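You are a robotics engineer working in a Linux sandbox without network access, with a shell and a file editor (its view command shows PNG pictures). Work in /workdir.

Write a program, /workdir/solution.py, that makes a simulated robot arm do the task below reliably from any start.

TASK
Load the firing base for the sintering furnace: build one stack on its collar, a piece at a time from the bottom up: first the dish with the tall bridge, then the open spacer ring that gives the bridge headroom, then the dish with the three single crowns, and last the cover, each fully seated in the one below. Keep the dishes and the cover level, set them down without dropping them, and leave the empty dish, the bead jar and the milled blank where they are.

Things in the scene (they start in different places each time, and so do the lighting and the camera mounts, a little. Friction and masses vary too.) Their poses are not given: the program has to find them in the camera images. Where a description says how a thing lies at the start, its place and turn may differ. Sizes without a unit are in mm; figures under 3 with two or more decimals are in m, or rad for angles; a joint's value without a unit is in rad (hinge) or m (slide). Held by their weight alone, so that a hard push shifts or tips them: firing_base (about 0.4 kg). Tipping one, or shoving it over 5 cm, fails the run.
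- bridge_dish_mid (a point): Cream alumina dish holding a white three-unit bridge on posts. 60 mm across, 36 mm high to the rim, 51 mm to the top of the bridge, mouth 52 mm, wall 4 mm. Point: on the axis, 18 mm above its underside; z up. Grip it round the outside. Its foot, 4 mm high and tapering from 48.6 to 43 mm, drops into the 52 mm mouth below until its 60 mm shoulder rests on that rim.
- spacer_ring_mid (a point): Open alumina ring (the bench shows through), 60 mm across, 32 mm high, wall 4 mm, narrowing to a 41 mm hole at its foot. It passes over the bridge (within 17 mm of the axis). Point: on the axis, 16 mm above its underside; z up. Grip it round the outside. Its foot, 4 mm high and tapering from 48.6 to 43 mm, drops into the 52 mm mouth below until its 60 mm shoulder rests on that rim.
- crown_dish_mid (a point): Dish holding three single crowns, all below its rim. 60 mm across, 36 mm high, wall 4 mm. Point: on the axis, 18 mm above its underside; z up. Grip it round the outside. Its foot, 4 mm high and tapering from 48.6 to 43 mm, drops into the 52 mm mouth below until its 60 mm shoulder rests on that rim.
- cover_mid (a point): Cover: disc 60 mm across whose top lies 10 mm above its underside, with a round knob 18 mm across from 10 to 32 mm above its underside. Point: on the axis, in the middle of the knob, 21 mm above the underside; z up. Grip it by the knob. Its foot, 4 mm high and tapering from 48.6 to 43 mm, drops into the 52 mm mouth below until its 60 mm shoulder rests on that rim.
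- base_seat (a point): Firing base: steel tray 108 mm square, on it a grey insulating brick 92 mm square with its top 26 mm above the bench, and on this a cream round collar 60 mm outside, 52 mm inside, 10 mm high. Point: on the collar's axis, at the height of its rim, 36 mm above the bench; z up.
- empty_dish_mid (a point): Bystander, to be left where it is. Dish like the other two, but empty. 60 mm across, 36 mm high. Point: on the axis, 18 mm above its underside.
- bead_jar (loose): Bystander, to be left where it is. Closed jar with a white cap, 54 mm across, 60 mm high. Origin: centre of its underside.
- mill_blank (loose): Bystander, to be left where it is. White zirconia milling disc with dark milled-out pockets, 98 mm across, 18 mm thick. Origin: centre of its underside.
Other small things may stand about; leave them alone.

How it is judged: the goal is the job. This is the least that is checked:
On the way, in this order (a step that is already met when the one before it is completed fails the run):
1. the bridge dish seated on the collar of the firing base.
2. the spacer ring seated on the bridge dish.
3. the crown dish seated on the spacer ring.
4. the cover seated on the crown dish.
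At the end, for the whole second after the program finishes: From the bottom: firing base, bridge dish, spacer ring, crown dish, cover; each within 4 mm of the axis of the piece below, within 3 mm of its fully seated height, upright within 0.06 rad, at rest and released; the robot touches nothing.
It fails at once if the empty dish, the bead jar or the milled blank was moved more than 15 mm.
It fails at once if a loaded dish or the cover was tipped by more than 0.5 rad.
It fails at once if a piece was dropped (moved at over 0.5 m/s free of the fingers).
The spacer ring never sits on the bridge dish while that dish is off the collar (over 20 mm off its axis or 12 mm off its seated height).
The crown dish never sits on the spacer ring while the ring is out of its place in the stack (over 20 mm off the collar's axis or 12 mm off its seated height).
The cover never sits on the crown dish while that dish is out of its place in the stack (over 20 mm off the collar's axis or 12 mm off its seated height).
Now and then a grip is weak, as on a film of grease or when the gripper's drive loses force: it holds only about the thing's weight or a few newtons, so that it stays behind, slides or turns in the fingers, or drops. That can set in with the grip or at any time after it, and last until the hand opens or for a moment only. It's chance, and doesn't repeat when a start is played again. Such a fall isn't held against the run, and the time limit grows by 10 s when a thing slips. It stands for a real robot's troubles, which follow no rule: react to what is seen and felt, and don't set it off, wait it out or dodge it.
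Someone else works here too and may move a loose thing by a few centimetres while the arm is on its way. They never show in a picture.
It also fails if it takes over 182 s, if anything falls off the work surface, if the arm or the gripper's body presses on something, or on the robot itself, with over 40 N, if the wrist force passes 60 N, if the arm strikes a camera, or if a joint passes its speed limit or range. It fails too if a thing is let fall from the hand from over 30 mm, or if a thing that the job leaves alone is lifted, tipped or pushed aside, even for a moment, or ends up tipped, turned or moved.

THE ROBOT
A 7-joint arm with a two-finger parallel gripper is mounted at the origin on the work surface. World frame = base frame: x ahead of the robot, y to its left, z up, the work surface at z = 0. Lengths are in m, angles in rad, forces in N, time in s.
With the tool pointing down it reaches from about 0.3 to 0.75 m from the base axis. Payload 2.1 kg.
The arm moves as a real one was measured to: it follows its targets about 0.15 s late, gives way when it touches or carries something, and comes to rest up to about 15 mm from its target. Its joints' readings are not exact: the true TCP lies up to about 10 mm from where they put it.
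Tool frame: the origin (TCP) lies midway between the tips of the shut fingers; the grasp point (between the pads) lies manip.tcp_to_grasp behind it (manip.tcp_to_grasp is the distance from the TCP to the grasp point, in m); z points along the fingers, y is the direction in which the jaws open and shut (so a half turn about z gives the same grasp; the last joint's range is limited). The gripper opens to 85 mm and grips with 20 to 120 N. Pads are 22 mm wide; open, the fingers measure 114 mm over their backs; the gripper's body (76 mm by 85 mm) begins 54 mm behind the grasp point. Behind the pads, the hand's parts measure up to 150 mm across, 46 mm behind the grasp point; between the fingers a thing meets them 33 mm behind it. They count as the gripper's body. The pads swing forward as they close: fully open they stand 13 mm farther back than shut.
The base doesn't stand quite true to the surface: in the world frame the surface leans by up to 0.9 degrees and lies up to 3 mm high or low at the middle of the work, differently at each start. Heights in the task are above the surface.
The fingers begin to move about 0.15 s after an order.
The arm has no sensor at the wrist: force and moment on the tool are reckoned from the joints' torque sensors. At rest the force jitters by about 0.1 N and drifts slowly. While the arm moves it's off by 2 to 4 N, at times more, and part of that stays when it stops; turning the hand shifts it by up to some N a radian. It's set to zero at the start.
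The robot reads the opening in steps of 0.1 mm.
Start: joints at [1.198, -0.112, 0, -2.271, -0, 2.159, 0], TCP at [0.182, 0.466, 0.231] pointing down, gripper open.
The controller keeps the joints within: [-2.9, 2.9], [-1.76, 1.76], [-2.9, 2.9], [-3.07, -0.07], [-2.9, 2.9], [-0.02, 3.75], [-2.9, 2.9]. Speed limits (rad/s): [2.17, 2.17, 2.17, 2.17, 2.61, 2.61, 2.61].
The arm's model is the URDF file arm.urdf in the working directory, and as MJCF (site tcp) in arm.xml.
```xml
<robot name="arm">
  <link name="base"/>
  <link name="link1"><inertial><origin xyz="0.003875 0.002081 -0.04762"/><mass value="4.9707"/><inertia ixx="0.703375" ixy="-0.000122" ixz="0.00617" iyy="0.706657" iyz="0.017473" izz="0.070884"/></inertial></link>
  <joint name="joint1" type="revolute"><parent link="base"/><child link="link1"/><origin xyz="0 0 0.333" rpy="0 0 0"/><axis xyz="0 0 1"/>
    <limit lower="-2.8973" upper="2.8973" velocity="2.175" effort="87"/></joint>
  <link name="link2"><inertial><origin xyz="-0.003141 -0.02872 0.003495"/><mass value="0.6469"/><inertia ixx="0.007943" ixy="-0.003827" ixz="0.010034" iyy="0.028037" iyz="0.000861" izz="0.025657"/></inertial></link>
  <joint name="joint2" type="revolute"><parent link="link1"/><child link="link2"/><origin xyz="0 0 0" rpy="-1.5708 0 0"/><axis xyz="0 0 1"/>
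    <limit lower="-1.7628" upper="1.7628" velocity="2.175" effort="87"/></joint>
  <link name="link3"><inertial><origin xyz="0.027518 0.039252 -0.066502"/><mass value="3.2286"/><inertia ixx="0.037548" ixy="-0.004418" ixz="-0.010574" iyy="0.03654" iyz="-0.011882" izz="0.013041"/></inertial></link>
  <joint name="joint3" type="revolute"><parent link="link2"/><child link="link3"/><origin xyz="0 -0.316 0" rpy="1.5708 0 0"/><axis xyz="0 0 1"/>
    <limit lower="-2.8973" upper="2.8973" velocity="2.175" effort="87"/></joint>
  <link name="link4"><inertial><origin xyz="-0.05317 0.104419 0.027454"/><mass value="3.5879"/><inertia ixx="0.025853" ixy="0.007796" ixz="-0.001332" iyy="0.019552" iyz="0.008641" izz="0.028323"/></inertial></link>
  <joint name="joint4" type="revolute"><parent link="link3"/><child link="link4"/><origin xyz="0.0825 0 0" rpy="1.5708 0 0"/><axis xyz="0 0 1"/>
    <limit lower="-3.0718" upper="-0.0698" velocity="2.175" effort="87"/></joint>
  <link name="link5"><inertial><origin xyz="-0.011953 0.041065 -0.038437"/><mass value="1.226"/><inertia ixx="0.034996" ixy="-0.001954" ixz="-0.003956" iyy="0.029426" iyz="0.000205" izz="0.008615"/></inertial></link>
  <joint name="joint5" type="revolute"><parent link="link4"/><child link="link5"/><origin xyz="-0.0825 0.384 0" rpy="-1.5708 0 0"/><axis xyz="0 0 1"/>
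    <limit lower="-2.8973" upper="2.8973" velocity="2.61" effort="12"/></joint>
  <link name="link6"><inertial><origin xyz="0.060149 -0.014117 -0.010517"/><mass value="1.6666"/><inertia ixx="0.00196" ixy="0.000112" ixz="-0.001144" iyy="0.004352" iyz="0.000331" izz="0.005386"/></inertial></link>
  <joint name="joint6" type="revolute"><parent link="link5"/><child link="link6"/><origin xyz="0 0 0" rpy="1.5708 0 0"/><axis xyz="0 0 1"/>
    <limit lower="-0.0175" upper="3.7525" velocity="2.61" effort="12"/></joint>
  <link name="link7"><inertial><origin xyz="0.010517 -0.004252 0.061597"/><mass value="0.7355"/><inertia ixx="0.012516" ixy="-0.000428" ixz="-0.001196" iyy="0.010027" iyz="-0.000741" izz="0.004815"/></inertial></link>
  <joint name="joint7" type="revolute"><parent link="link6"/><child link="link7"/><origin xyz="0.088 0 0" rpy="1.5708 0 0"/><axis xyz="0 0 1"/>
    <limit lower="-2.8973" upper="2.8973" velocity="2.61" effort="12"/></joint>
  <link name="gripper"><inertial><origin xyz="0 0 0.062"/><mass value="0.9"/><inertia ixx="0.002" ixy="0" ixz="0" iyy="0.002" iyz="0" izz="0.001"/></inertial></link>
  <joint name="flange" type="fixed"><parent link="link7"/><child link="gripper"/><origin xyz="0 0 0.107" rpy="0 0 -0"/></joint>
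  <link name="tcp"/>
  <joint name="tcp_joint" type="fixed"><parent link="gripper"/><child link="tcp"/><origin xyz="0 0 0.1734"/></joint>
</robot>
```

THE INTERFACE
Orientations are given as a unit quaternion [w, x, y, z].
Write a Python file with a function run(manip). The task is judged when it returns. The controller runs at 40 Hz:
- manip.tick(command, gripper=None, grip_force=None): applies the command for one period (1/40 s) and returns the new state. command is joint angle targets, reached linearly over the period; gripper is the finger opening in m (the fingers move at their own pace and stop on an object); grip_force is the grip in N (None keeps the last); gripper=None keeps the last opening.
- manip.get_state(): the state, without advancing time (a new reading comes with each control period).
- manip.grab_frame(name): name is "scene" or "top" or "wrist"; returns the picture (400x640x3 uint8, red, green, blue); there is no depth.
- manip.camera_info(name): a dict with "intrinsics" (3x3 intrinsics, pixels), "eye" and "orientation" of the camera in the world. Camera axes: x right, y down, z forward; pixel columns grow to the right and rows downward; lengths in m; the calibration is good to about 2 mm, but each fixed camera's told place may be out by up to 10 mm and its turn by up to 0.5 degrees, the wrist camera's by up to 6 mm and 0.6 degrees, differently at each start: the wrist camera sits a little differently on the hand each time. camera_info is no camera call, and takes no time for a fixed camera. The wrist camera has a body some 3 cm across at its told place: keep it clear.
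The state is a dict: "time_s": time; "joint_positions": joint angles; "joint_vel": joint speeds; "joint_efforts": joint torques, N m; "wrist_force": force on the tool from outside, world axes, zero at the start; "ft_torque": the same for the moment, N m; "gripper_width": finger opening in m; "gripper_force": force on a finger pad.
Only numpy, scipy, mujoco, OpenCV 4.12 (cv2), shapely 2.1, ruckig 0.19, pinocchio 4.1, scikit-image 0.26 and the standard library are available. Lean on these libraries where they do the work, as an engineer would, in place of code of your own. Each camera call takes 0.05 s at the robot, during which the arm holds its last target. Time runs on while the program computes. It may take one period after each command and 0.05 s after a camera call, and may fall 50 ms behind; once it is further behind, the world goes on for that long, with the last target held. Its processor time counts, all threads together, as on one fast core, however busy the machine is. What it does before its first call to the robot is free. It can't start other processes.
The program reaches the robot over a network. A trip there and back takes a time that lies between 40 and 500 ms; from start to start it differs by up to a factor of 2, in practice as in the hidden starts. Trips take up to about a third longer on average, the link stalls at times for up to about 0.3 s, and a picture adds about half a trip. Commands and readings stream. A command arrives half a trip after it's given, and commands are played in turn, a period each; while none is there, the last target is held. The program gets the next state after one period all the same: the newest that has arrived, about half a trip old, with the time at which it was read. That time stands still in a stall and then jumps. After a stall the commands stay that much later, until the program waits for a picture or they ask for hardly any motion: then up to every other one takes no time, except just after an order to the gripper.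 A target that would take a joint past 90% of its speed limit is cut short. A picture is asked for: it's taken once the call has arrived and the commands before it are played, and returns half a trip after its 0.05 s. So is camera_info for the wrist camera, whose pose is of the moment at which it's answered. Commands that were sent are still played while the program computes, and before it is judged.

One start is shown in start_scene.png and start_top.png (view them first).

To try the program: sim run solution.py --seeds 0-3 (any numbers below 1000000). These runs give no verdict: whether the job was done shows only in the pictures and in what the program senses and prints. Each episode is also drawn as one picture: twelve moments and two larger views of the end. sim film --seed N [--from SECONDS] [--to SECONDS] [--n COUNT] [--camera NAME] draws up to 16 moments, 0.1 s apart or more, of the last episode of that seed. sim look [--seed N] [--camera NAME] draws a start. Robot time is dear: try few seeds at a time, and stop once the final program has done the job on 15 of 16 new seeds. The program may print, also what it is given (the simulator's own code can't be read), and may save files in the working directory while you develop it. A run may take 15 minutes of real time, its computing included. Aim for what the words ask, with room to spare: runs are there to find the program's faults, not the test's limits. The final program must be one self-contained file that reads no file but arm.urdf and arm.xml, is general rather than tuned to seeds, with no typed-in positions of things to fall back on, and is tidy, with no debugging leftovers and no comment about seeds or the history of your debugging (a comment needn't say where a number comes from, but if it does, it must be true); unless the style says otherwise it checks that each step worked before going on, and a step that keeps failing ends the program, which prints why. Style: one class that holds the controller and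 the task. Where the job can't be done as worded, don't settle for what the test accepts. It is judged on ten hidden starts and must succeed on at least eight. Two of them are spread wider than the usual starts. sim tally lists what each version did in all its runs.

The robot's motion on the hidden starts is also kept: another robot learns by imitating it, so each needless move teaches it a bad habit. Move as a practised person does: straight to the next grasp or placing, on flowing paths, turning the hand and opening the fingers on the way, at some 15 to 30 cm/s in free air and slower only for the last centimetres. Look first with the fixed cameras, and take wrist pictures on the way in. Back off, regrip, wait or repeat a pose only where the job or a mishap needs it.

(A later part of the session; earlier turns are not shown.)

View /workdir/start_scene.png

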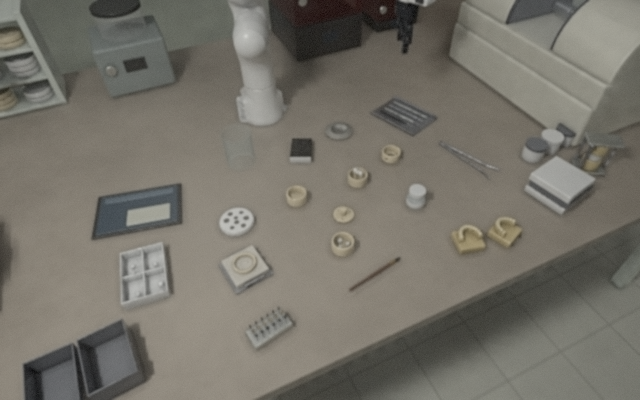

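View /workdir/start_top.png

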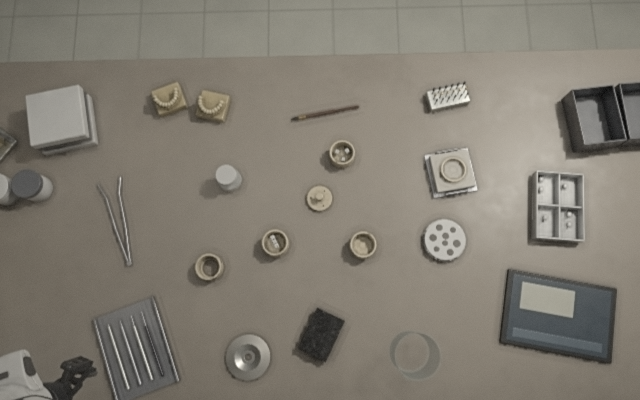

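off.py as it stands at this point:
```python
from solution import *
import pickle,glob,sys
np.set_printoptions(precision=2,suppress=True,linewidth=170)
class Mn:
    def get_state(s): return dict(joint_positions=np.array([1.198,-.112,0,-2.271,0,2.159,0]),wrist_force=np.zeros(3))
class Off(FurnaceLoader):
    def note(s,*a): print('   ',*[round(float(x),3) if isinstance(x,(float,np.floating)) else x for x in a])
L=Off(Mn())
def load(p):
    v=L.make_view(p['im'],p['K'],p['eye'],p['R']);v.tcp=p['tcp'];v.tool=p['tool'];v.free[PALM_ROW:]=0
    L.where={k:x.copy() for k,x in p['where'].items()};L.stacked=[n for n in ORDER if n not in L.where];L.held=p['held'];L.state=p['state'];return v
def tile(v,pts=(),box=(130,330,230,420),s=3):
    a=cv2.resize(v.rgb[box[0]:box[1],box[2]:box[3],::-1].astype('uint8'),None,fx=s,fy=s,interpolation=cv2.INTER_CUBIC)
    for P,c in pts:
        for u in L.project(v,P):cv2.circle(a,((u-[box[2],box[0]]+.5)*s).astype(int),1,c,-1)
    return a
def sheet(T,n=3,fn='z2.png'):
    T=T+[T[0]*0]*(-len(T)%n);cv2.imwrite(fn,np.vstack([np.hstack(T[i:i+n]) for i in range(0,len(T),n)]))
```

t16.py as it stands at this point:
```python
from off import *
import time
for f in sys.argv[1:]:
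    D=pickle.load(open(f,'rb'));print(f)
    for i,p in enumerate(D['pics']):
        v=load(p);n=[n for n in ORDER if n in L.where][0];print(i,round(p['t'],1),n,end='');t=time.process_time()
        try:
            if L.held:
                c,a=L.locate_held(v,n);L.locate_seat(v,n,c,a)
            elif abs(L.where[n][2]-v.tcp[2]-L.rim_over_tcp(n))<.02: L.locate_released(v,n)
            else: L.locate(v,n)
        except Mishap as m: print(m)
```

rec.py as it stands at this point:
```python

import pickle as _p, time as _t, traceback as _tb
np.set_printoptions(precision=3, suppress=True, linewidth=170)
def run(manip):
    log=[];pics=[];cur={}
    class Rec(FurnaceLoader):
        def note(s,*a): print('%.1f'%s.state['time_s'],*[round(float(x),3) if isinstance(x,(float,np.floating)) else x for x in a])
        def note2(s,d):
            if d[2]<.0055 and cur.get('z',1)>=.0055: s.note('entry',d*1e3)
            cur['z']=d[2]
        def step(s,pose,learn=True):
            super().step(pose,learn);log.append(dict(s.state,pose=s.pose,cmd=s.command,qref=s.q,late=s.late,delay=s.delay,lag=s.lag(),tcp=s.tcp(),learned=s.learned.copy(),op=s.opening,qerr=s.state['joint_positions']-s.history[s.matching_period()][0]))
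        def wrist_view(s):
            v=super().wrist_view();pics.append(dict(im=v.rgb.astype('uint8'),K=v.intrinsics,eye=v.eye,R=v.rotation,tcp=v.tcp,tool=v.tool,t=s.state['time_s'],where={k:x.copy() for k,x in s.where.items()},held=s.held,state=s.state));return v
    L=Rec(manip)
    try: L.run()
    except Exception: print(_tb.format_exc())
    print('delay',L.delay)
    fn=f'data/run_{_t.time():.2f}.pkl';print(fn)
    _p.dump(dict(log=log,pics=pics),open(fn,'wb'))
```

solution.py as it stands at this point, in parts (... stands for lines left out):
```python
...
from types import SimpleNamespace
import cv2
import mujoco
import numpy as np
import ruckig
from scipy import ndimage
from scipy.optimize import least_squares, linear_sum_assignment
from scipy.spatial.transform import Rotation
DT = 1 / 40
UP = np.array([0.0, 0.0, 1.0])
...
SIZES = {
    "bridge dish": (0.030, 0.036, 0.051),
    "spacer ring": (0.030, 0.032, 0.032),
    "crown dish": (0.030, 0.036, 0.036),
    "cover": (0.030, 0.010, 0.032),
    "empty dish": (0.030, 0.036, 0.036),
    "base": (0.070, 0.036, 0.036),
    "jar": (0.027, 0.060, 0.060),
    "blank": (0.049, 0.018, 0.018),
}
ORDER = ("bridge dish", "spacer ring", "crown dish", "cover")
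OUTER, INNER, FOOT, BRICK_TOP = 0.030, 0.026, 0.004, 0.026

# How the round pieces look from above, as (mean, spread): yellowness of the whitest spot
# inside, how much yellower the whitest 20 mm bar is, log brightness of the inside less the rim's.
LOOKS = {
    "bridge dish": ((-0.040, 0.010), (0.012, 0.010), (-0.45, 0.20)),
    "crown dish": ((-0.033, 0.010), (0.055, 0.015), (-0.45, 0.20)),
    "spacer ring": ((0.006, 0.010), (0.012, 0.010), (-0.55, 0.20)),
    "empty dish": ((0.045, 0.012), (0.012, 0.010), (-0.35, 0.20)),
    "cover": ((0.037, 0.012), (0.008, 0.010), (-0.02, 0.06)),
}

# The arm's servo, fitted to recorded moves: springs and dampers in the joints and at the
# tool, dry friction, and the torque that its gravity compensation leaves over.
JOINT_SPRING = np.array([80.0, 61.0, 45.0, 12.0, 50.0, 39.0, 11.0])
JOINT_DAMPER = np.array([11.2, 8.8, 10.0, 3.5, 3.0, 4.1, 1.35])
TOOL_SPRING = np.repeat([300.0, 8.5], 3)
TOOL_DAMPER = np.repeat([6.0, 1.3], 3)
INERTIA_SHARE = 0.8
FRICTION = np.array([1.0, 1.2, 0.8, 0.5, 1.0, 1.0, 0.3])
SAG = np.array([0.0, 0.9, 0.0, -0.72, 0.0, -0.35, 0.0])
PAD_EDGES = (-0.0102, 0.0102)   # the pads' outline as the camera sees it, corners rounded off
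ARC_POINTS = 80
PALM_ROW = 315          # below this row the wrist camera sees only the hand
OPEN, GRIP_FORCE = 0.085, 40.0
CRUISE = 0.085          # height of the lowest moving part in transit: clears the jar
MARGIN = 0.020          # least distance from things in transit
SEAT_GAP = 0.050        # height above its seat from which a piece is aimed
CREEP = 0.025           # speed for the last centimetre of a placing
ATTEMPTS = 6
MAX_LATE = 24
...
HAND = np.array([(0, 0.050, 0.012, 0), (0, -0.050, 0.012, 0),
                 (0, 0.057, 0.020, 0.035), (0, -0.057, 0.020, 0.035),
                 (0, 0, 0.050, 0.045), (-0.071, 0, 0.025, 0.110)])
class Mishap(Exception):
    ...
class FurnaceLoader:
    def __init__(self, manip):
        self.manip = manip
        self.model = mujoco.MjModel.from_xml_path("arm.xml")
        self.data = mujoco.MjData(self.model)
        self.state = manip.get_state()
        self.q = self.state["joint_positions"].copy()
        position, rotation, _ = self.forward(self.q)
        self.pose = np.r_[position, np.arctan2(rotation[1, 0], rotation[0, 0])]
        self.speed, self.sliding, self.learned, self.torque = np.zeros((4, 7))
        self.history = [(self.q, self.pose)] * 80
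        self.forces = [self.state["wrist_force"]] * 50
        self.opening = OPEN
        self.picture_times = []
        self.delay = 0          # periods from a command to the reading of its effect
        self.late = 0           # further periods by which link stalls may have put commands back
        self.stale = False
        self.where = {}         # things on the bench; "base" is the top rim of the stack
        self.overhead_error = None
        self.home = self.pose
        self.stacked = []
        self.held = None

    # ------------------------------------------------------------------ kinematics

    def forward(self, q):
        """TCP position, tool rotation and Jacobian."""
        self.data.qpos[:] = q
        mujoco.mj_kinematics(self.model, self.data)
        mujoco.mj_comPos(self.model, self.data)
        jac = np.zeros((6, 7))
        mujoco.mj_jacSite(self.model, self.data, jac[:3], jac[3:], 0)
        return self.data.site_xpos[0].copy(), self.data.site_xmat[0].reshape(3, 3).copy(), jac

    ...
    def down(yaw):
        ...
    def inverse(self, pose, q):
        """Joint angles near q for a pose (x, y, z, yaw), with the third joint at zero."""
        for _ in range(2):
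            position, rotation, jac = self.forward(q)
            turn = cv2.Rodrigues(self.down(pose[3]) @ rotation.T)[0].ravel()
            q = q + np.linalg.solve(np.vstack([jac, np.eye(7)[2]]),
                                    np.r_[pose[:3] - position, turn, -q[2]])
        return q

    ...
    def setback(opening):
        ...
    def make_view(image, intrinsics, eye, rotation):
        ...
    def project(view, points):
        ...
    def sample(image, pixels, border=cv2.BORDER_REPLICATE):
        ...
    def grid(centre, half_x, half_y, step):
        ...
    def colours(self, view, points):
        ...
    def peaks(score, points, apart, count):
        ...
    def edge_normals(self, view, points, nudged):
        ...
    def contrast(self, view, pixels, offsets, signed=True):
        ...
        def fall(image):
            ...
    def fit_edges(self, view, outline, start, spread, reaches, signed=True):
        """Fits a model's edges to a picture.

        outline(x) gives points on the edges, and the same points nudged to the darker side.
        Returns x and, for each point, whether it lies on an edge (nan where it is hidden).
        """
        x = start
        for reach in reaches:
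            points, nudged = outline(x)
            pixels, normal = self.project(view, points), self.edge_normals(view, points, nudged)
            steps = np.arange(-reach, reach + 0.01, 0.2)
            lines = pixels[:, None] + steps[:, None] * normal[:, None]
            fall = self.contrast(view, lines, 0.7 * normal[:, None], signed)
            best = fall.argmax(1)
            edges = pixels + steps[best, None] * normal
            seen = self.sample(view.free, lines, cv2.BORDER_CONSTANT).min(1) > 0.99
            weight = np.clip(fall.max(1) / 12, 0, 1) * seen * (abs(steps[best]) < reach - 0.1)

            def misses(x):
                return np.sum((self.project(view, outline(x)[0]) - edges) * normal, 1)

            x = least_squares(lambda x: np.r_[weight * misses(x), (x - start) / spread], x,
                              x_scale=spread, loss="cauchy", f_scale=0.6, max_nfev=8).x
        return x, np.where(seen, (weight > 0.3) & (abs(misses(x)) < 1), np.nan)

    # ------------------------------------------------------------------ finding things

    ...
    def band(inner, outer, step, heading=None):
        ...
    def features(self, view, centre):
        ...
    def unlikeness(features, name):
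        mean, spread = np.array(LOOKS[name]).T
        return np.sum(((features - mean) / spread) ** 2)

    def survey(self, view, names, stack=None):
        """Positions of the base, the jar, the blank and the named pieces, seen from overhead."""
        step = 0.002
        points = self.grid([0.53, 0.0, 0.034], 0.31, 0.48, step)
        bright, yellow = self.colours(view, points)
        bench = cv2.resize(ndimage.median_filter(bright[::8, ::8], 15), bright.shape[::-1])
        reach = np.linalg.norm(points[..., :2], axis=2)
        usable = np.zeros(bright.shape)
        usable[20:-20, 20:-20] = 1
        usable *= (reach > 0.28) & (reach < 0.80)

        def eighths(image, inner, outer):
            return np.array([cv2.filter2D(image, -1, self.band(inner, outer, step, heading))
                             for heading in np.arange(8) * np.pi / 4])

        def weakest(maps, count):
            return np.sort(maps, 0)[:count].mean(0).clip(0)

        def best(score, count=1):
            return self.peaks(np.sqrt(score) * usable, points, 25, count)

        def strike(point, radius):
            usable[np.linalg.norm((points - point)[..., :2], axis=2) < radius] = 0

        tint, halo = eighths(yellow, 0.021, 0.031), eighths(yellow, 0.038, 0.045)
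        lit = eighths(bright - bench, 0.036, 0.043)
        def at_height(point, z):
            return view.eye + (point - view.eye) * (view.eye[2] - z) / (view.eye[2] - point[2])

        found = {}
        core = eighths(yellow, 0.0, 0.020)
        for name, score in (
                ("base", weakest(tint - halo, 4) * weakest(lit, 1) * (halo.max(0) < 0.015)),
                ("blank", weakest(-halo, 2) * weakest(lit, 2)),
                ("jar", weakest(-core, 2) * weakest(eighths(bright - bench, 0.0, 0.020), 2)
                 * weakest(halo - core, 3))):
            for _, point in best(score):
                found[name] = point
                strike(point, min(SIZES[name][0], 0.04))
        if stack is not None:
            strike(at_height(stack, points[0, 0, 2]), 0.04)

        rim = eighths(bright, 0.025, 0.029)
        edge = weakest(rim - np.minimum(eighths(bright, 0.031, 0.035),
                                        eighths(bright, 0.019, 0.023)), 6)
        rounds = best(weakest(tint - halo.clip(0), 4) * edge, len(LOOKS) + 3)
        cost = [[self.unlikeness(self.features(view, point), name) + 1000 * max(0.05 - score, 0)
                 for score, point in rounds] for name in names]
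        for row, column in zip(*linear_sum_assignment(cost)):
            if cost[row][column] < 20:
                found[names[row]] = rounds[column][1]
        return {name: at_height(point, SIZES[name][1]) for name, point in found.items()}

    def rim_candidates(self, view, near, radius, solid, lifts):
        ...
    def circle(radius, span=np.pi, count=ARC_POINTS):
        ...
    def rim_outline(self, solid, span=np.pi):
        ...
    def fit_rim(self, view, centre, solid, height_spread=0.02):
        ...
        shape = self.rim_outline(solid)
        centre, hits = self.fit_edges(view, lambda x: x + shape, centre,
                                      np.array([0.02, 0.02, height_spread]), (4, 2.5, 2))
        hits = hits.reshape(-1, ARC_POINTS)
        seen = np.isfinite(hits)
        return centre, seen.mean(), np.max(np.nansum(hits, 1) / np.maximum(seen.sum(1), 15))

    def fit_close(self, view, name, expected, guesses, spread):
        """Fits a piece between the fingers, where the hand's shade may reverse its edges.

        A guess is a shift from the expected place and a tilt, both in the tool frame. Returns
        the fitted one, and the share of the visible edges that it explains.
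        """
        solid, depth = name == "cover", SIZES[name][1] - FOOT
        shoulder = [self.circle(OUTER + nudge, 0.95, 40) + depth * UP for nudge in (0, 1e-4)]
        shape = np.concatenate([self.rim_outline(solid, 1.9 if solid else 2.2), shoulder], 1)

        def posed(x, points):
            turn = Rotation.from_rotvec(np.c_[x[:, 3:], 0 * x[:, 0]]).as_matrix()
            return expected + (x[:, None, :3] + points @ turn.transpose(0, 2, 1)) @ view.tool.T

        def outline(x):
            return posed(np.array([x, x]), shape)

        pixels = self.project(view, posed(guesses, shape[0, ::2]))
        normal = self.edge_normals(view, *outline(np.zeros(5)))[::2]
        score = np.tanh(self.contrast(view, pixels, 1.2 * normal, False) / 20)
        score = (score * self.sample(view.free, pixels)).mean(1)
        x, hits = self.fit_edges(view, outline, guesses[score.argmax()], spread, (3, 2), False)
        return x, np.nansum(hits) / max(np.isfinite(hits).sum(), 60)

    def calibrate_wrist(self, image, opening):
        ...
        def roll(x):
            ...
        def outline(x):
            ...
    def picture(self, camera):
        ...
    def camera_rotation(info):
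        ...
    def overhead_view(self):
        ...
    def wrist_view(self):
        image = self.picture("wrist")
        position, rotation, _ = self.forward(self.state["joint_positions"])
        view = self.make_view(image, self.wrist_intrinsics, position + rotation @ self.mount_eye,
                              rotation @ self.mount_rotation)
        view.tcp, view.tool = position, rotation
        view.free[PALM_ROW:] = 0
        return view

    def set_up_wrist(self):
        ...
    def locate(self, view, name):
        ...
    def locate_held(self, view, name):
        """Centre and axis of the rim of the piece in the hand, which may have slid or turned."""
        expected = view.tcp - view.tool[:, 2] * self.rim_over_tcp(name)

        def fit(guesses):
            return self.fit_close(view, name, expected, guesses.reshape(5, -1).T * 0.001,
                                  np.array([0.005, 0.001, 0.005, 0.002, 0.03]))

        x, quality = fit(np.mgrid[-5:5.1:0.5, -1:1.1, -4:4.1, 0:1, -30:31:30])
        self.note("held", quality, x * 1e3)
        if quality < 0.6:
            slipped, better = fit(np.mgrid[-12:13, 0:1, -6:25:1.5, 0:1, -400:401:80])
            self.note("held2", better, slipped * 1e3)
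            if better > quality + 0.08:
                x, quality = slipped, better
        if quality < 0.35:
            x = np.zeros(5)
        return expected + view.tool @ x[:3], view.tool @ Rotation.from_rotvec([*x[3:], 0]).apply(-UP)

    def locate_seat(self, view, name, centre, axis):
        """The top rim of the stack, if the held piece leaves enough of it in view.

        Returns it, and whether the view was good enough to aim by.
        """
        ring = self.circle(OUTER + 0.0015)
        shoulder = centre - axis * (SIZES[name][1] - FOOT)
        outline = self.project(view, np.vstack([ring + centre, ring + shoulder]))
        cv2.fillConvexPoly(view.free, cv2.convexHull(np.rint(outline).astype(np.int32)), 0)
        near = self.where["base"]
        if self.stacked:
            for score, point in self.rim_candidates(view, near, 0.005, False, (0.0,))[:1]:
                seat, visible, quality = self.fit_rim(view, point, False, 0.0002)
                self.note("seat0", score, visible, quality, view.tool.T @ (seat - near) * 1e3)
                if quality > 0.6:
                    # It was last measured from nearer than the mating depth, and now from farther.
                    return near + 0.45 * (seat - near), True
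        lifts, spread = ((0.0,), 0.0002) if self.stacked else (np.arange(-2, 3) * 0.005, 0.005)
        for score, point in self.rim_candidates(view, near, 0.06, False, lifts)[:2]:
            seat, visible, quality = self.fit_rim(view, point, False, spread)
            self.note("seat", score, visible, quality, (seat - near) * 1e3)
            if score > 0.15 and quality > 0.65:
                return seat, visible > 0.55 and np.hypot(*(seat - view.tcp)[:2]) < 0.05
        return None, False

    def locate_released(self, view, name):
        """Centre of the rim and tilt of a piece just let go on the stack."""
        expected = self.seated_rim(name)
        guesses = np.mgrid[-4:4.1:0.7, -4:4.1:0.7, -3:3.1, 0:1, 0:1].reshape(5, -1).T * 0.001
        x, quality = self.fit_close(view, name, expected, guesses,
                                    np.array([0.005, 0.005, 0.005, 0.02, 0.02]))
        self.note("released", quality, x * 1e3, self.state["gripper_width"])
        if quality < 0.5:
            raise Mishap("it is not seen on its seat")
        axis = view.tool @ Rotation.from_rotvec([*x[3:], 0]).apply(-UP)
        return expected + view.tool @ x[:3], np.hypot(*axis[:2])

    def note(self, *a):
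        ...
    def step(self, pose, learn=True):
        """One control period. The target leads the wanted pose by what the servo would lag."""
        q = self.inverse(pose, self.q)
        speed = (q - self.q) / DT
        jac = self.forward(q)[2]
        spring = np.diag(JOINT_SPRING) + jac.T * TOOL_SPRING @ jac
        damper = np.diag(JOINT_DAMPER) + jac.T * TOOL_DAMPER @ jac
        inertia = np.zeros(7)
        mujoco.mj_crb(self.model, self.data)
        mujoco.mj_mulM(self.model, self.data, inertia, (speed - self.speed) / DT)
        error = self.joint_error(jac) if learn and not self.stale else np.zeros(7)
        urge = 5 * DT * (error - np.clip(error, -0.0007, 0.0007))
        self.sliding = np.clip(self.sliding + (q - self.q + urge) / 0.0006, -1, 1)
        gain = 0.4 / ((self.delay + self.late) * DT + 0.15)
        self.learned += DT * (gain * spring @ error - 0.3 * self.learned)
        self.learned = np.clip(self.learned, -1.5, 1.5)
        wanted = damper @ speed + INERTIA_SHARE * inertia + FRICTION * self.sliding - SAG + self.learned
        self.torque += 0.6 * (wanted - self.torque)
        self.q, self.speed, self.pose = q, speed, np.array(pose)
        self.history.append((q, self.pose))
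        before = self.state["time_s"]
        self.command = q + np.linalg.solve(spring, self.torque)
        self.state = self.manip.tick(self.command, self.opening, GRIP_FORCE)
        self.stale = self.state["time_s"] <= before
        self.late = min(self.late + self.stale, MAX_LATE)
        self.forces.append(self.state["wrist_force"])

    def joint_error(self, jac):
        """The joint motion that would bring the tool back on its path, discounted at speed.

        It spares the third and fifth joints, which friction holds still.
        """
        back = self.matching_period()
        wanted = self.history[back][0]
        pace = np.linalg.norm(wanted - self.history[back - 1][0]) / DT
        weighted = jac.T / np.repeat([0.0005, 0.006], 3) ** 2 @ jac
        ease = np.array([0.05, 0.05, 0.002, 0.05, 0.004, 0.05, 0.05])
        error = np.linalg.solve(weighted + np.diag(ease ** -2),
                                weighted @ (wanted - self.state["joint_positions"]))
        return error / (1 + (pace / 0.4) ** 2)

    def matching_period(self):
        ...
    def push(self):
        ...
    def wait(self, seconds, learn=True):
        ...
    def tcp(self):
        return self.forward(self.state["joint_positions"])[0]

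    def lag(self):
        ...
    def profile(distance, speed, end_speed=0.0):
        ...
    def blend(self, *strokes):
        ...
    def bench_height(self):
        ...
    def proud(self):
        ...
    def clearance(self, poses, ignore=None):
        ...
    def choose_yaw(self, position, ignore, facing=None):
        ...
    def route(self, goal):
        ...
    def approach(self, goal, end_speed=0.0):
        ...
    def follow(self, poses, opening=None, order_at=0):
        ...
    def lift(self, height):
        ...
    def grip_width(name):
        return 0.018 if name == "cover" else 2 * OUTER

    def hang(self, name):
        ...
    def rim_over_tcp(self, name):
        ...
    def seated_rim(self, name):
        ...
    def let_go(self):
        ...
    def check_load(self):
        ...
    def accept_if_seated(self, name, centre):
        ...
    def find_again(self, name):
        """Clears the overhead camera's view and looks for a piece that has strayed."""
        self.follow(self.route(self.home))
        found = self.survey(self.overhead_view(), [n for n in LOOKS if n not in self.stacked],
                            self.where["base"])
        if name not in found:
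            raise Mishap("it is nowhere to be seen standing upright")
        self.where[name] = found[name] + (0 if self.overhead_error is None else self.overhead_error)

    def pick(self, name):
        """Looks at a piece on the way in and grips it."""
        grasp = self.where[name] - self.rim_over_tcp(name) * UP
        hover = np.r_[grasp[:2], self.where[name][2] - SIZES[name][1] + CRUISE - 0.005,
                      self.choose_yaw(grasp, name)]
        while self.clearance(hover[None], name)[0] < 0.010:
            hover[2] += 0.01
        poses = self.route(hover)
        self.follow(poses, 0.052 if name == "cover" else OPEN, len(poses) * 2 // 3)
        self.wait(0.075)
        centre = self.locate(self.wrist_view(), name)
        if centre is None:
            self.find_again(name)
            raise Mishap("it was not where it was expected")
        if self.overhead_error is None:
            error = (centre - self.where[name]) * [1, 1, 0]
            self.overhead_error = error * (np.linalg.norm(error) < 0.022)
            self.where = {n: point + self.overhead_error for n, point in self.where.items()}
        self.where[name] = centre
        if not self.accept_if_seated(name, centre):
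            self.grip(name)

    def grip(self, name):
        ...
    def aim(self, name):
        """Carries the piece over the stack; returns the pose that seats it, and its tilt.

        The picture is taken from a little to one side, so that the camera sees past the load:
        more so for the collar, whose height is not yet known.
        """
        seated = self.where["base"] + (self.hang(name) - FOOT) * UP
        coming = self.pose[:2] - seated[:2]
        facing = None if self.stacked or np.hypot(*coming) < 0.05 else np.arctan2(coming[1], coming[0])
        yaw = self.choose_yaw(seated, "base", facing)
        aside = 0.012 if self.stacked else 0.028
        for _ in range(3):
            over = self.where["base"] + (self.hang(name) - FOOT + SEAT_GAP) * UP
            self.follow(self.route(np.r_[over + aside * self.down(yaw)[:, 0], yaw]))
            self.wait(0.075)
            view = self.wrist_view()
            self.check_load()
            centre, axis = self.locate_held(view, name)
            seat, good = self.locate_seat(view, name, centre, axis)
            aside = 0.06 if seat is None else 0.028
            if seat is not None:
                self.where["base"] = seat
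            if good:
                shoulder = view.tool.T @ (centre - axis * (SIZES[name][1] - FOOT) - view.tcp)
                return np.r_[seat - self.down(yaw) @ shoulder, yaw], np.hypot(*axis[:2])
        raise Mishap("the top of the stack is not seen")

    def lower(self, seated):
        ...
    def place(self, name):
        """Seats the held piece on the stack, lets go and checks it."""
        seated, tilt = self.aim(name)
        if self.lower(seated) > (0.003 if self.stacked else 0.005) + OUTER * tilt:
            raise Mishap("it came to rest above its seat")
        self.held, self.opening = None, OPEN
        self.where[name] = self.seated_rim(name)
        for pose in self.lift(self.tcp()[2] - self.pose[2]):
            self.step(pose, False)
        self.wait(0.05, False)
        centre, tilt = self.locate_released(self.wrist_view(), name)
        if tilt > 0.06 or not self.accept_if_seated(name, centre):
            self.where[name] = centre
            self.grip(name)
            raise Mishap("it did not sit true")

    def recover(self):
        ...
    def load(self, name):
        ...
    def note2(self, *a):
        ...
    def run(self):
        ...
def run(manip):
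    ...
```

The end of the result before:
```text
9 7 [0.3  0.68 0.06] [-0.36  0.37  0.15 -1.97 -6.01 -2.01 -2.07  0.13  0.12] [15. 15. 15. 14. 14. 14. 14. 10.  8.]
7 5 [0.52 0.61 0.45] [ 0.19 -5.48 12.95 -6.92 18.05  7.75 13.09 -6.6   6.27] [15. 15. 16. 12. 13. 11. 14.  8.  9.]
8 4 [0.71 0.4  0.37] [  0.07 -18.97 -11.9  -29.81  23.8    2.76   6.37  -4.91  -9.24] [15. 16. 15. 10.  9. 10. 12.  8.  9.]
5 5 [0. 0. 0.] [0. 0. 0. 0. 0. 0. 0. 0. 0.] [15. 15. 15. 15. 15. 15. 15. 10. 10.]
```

```bash
cd /workdir; cat > t19.py <<'E'
from off import *
L.note=lambda *a:None
pairs=[]
for f in sys.argv[1:]:
    D=pickle.load(open(f,'rb'));P=D['pics'];last=None
    for p in P:
        v=load(p);n=[n for n in ORDER if n in L.where][0];q=p['state']['joint_positions']
        if not L.held and n!='cover' and abs(L.where[n][2]-v.tcp[2]-L.rim_over_tcp(n))<.02:
            try:last=(n,q,v.tool.T@(L.locate_released(v,n)[0]-v.tcp))
            except Mishap:pass
        elif L.held and last and L.stacked and last[0]==L.stacked[-1]:
            c,a=L.locate_held(v,n);L.locate_seat(v,n,c,a);near=L.where['base']
            x,vis,ql=L.fit_rim(v,L.rim_candidates(v,near,.006,False,(0.,))[0][1],False,.0002)
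            pairs.append((f[-9:-4],last[1],last[2],q,v.tool.T@(x-v.tcp)));last=None
def w(q,o,x):
    p,R,_=L.forward(q+x[:7]);return p+R@Rotation.from_rotvec([*x[7:9],0]).apply(o)
def res(x):return np.array([L.forward(c)[1].T@(w(c,d,x)-w(a,b,x)) for _,a,b,c,d in pairs])*1e3
xs=[np.zeros(9),np.r_[0,0,.012,0,.02,0,.008,0,0],np.r_[0,-.005,.012,.003,.02,-.008,.008,.003,-.005]]
r=least_squares(lambda x:np.r_[res(x)[:,:2].ravel()/.7,(x-xs[2])/.008],xs[2]);print(r.x*1e3);xs.append(r.x)
for p,e in zip(pairs,np.hstack([res(x)[:,:2] for x in xs])):print(p[0],round(p[1][6],2),round(p[3][6],2),e)
E
python t19.py data/run_1799223595.11.pkl data/run_1799223545.10.pkl data/run_1799224026.92.pkl data/run_1799223998.93.pkl data/run_1799224014.37.pkl
```

```text
[-0.   -4.9  16.46  1.5  23.75 -6.27  7.79  1.51  1.95]
95.11 -0.01 0.1 [ 1.29  1.64  1.12 -0.05  0.15 -0.22  0.79 -0.38]
95.11 0.1 -0.14 [ 0.18  1.99  0.35 -0.19 -0.58 -0.54  0.07 -0.72]
95.11 -0.1 0.15 [ 0.99  2.23  0.69 -0.13 -0.34 -0.25  0.29 -0.57]
45.10 -0.4 -0.1 [ 0.08  2.41  0.28  0.18 -0.66 -0.07  0.01 -0.43]
45.10 -0.1 -0.14 [-0.21  3.78  0.05  1.58 -0.89  1.28 -0.19  0.99]
26.92 -0.8 -0.19 [ 0.05  2.62  0.43  0.17 -0.55 -0.1   0.17 -0.53]
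26.92 -0.2 -0.15 [-1.88  3.92 -1.63  1.48 -2.58  1.18 -1.89  0.85]
26.92 -0.15 -0.54 [-1.85  3.21 -0.69  0.89 -1.63  0.27 -0.72  0.1 ]
98.93 -0.72 -0.53 [-0.58  3.57  0.34  1.49 -0.55  0.98  0.27  0.76]
98.93 -0.55 -0.0 [ 0.22  2.48  0.22  0.27 -0.72  0.11 -0.11 -0.25]
98.93 -0.0 -0.1 [ 1.88  2.83  2.02  0.4   0.96  0.06  1.7  -0.22]
14.37 -0.43 -0.34 [ 0.1   2.52  0.58  0.65 -0.35  0.23  0.36  0.12]
14.37 -0.35 -0.2 [-1.2   2.09 -0.92  0.18 -1.86 -0.14 -1.19 -0.29]
14.37 -0.2 -0.29 [-0.86  3.27 -0.32  0.92 -1.38  0.45 -0.57  0.3 ]
```

```bash
cd /workdir; python t15.py data/run_1799224026.92.pkl data/run_1799223998.93.pkl data/run_1799224014.37.pkl data/run_1799223595.11.pkl | sed -n 6,10p
python - <<'E'
s=open('solution.py').read()
def cut(a,b,new):
    global s
    i=s.index(a);j=s.index(b,i) if b else len(s);s=s[:i]+new+s[j:]
def rep(a,b):
    global s
    assert a in s,a
    s=s.replace(a,b)
cut("            x = least_squares(","        return x, np.where",'''            def residuals(x):
                miss = weight * misses(x) / 0.6
                return np.r_[0.6 * np.sign(miss) * np.sqrt(np.log1p(miss ** 2)), (x - start) / spread]

            x = least_squares(residuals, x, x_scale=spread, max_nfev=8).x
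''')
rep("def fit_close(self, view, name, expected, guesses, spread):","def fit_close(self, view, name, expected, guesses, spread, span):")
cut("        shape = np.concatenate([self.rim_outline(solid, 1.9","        def posed",'''        edges = [self.rim_outline(solid, span), shoulder]
        if solid:
            knob_top = (SIZES[name][1] - SIZES[name][2]) * UP
            edges.append([self.circle(KNOB + nudge, np.pi, 40) + knob_top for nudge in (0, 1e-4)])
        shape = np.concatenate(edges, 1)

''')
rep("OUTER, INNER, FOOT, BRICK_TOP = 0.030, 0.026, 0.004, 0.026","OUTER, INNER, KNOB = 0.030, 0.026, 0.009     # radii\nFOOT, BRICK_TOP = 0.004, 0.026              # heights")
rep("return 0.018 if name","return 2 * KNOB if name")
rep("np.array([0.005, 0.001, 0.005, 0.002, 0.03]))","np.array([0.005, 0.001, 0.005, 0.002, 0.02]), 2.0)")
rep("np.array([0.005, 0.005, 0.005, 0.02, 0.02]))",'np.array([0.005, 0.005, 0.005, 0.02, 0.02]),\n                                    np.pi if name == "cover" else 2.4)')
rep("return np.sum(((features - mean) / spread) ** 2)","return np.sum(((features - mean) / spread) ** 2) + 2 * np.log(spread.prod() / 1e-5)")
rep("(0.008, 0.010), (-0.02, 0.06))","(0.010, 0.010), (-0.04, 0.06))")
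rep("(0.055, 0.015)","(0.075, 0.025)")
cut("        if self.stacked:\n            for score","        return None, False",'''        lifts, spread = ((0.0,), 0.0001) if self.stacked else (np.arange(-2, 3) * 0.005, 0.005)
        for score, point in self.rim_candidates(view, near, 0.06, False, lifts)[:2]:
            seat, visible, quality = self.fit_rim(view, point, False, spread)
            self.note("seat", score, visible, quality, view.tool.T @ (seat - near) * 1e3)
            if self.stacked and np.linalg.norm(seat - near) < 0.006 and quality > 0.4:
                return (seat + near) / 2, True
            if score > 0.18 and quality > 0.6:
                return seat, visible > 0.5 and np.hypot(*(seat - view.tcp)[:2]) < 0.055
''')
rep("0.012 if self.stacked else 0.028","0.012 if self.stacked else 0.032")
rep("0.06 if seat is None else 0.028","0.06 if seat is None else 0.032")
cut("        if self.overhead_error is None:","        self.where[name] = centre\n        if not self.accept","")
rep(" + (0 if self.overhead_error is None else self.overhead_error)","")
rep("        self.overhead_error = None\n","")
rep("if quality < 0.6:\n            slipped","if quality < 0.62:\n            slipped")
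# joint offsets
rep("# The arm's servo,","# Added to the joint readings; fitted to wrist pictures of the same things from many poses.\nJOINT_OFFSET = np.array([0.0, 0.0, 0.015, 0.0, 0.023, 0.0, 0.008])\n\n# The arm's servo,")
cut("        self.q = self.state[","        self.history =",'''        position, rotation, _ = self.forward(self.joints())
        self.pose = np.r_[position, np.arctan2(rotation[1, 0], rotation[0, 0])]
        self.q = self.inverse(self.pose, self.joints())
        self.sliding = np.clip((self.q - self.joints()) / 0.005, -1, 1)
        self.speed, self.learned, self.torque = np.zeros((3, 7))
''')
rep("turn, -q[2]])","turn, JOINT_OFFSET[2] - q[2]])")
rep("with the third joint at zero.","with the third joint reading zero.")
rep('''    def forward(self, q):''','''    def joints(self):
        return self.state["joint_positions"] + JOINT_OFFSET

    def forward(self, q):''')
rep('''image = self.picture("wrist")
        position, rotation, _ = self.forward(self.state["joint_positions"])''','''image = self.picture("wrist")
        position, rotation, _ = self.forward(self.joints())''')
rep('(wanted - self.state["joint_positions"])','(wanted - self.joints())')
rep('self.forward(self.state["joint_positions"])[0]','self.forward(self.joints())[0]')
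rep("self.command = q + np","self.command = q - JOINT_OFFSET + np")
rep("0.31, 0.48, step","0.31, 0.52, step")
open('solution.py','w').write(s)
r=open('rec.py').read().replace("qerr=s.state['joint_positions']","qerr=s.joints()");open('rec.py','w').write(r)
E
python t16.py data/run_1799223595.11.pkl data/run_1799224026.92.pkl data/run_1799223998.93.pkl data/run_1799224014.37.pkl | grep -v locate
```

```text
[1.64 2.01 0.64 2.8  0.18 2.11 1.09] [1.52 1.21 1.55]
[[109.02  58.66  51.83  10.94  45.82  38.73  12.74]
 [ 15.64   8.96   6.66   3.22   3.01   4.35   1.52]
 [  1.15   1.21   1.09   0.46   1.22   1.11   0.36]
 [ -0.     0.94   0.04  -0.71   0.02  -0.35   0.04]] [300.23  11.02   3.47   1.72   0.78]
data/run_1799223595.11.pkl
2 10.9 bridge dish    held 0.735 [-0.83 -0.07  0.   -0.49 -5.26]
    seat 0.524 0.637 0.98 [-1.01  0.66 -0.75]
3 14.1 bridge dish    held 0.75 [-0.86 -0.05 -0.09 -0.45 -3.44]
    seat 0.573 0.675 0.926 [-1.04  0.25  0.25]
4 17.4 bridge dish    released 0.59 [-0.39 -0.36 -2.06 -0.92  4.15] 0.085
6 20.9 bridge dish    held 0.685 [-1.76 -0.09 -5.84 -0.24  7.08]
    seat 0.537 0.65 0.981 [-0.53  1.77  1.64]
7 23.9 bridge dish    held 0.745 [-1.78 -0.06 -5.83 -0.36  8.44]
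    seat 0.555 0.675 0.944 [ 0.04  1.5  -1.86]
8 27.2 bridge dish    released 0.608 [-0.02 -0.11 -1.62 -7.43 15.41] 0.085
10 33.2 spacer ring    held 0.62 [ 0.46 -0.17 -1.71 -0.32 16.36]
    seat 0.259 0.45 0.794 [1.47 1.61 0.  ]
11 36.1 spacer ring    released 0.595 [  0.91  -0.12   0.34 -15.94   8.4 ] 0.085
13 42.5 crown dish    held 0.675 [ 1.4  -0.11 -1.75 -0.1  -2.55]
    seat 0.333 0.544 0.619 [0.14 2.02 0.  ]
14 43.6 crown dish    held 0.625 [ 1.82 -0.13 -1.58  0.05 35.32]
    seat 0.649 1.0 0.575 [-0.59  4.19  0.02]
15 43.9 crown dish    held 0.645 [ 1.39 -0.1  -1.82 -0.52 -4.88]
    seat 0.665 1.0 0.637 [-0.12  4.19  0.02]
16 44.9 crown dish    held 0.685 [ 1.4  -0.07 -1.76 -0.21 -3.45]
    seat 0.24 0.412 0.871 [1.25 1.65 0.01]
17 48.2 crown dish    released 0.6 [-0.82 -0.06  1.38  0.13 26.34] 0.085
19 54.9 cover    held 0.606 [-0.44  0.24  1.83  0.45 28.67]
    held2 0.588 [ -0.37   0.38   3.66   0.16 -56.59]
    seat 0.246 0.469 0.743 [ 1.07  2.11 -0.  ]
data/run_1799224026.92.pkl
1 8.6 bridge dish    held 0.675 [-2.29 -0.41  1.05 -0.43 11.24]
    seat 0.585 0.688 0.982 [-1.95  1.4  -1.43]
2 11.3 bridge dish    released 0.639 [ 0.58 -0.55 -1.1  -9.86 -9.63] 0.085
4 16.8 spacer ring    held 0.667 [-1.07 -0.11 -3.39  0.1  12.31]
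    seat 0.361 0.581 0.63 [0.06 2.63 0.  ]
5 20.4 spacer ring    released 0.647 [ 1.68  0.32 -0.42  0.99 -2.16] 0.085
7 26.4 crown dish    held 0.667 [-2.7  -0.22 -1.13 -0.5  11.67]
    seat 0.339 0.55 0.558 [-1.86  4.11 -0.  ]
8 27.6 crown dish    held 0.707 [-2.6  -0.19 -0.88 -0.53  9.97]
    seat 0.664 1.0 0.537 [-1.62  3.64  0.02]
9 30.3 crown dish    released 0.594 [ 1.4  -0.34 -0.44  5.53 11.87] 0.085
12 44.7 cover    held 0.537 [ 1.81  0.1  -0.27  0.06 33.87]
    held2 0.613 [  1.59   0.18   1.52   0.39 319.72]
    seat 0.437 0.606 0.812 [-1.87  3.15 -0.01]
13 47.6 cover    released 0.619 [ -0.13  -0.51  -2.1  -11.29  -0.27] 0.081
14 49.9 cover    held 0.662 [ 0.04 -0.09  7.33  0.19 26.33]
    seat 0.325 0.525 0.707 [ 1.    1.31 -0.  ]
15 53.1 cover    released 0.537 [ -0.84   0.49  -3.18 -29.82 -13.38] 0.08
16 55.4 cover    held 0.619 [ 2.59  0.34  3.61  0.14 37.01]
    held2 0.706 [  2.09   0.37   4.61   0.49 325.59]
    seat 0.39 0.588 0.783 [ 0.79  0.94 -0.  ]
17 58.0 cover    released 0.613 [ -1.08  -1.66  -2.12  -9.63 -16.03] 0.084
data/run_1799223998.93.pkl
1 7.3 bridge dish    held 0.62 [-0.77  0.03  0.99  0.25 33.81]
    seat 0.617 0.762 0.968 [-6.14  6.15  3.4 ]
2 9.7 bridge dish    released 0.604 [-0.34 -0.24 -2.66  8.28 15.58] 0.085
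4 14.7 spacer ring    held 0.71 [-3.94 -0.14  1.7   0.08 28.76]
    seat 0.236 0.525 0.585 [-0.6   3.54  0.01]
5 15.8 spacer ring    held 0.685 [-4.05 -0.18  1.55 -0.05 33.97]
    seat 0.588 1.0 0.675 [0.15 3.54 0.02]
6 18.9 spacer ring    released 0.593 [-1.36 -0.17 -1.05  2.3  26.55] 0.085
8 23.5 crown dish    held 0.595 [-2.68 -0.01 -1.96  0.71 19.39]
    held2 0.62 [-2.68 -0.01 -1.93  0.66 19.17]
    seat 0.279 0.55 0.667 [0.13 2.48 0.  ]
9 25.8 crown dish    released 0.617 [-0.31  0.51  1.21 11.6  39.22] 0.085
11 30.8 cover    held 0.6 [ 0.3  -0.04  2.64  0.22  1.96]
    held2 0.613 [ 0.28 -0.07  2.55  0.12  1.84]
    seat 0.266 0.481 0.676 [ 1.87  2.89 -0.  ]
12 33.0 cover    released 0.556 [-0.43  0.24 -1.76  6.1  -3.38] 0.074
data/run_1799224014.37.pkl
1 8.8 bridge dish    held 0.789 [  2.06   0.05   1.6   -0.41 -10.71]
    seat 0.657 0.762 1.0 [-7.42 12.14  0.83]
2 11.4 bridge dish    released 0.701 [  0.57  -0.55  -1.42  -0.17 -21.72] 0.085
4 19.1 spacer ring    held 0.685 [ 1.08  0.04  1.07 -0.13 32.65]
    seat 0.427 0.525 0.976 [ 0.08  2.52 -0.  ]
5 22.2 spacer ring    released 0.707 [  0.02   0.9   -1.61 -19.83   3.65] 0.085
7 28.0 crown dish    held 0.753 [-0.01  0.02 -0.79 -0.6  11.08]
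    seat 0.407 0.506 0.897 [-1.19  2.06  0.01]
8 30.6 crown dish    released 0.772 [  0.41   0.39   1.32  -9.66 -31.18] 0.085
10 37.7 cover    held 0.675 [-3.26  0.23  1.37  0.42 37.65]
    seat 0.403 0.525 0.951 [-0.87  3.27  0.01]
11 40.3 cover    released 0.55 [ 0.9  -0.28  2.93  9.45  9.84] 0.085
12 42.6 cover    held 0.669 [-0.72  0.32  1.2   0.18 37.69]
    seat 0.393 0.512 0.85 [ 1.86  1.   -0.  ]
13 45.1 cover    released 0.569 [ 0.81 -0.62  1.91 -0.27 18.54] 0.084
14 47.2 cover    held 0.675 [-1.21  0.3   0.84  0.05 35.92]
    seat 0.401 0.512 0.881 [-0.33  0.28  0.01]
15 49.8 cover    released 0.662 [-0.23  0.11  0.24 -0.65 22.03] 0.084
```

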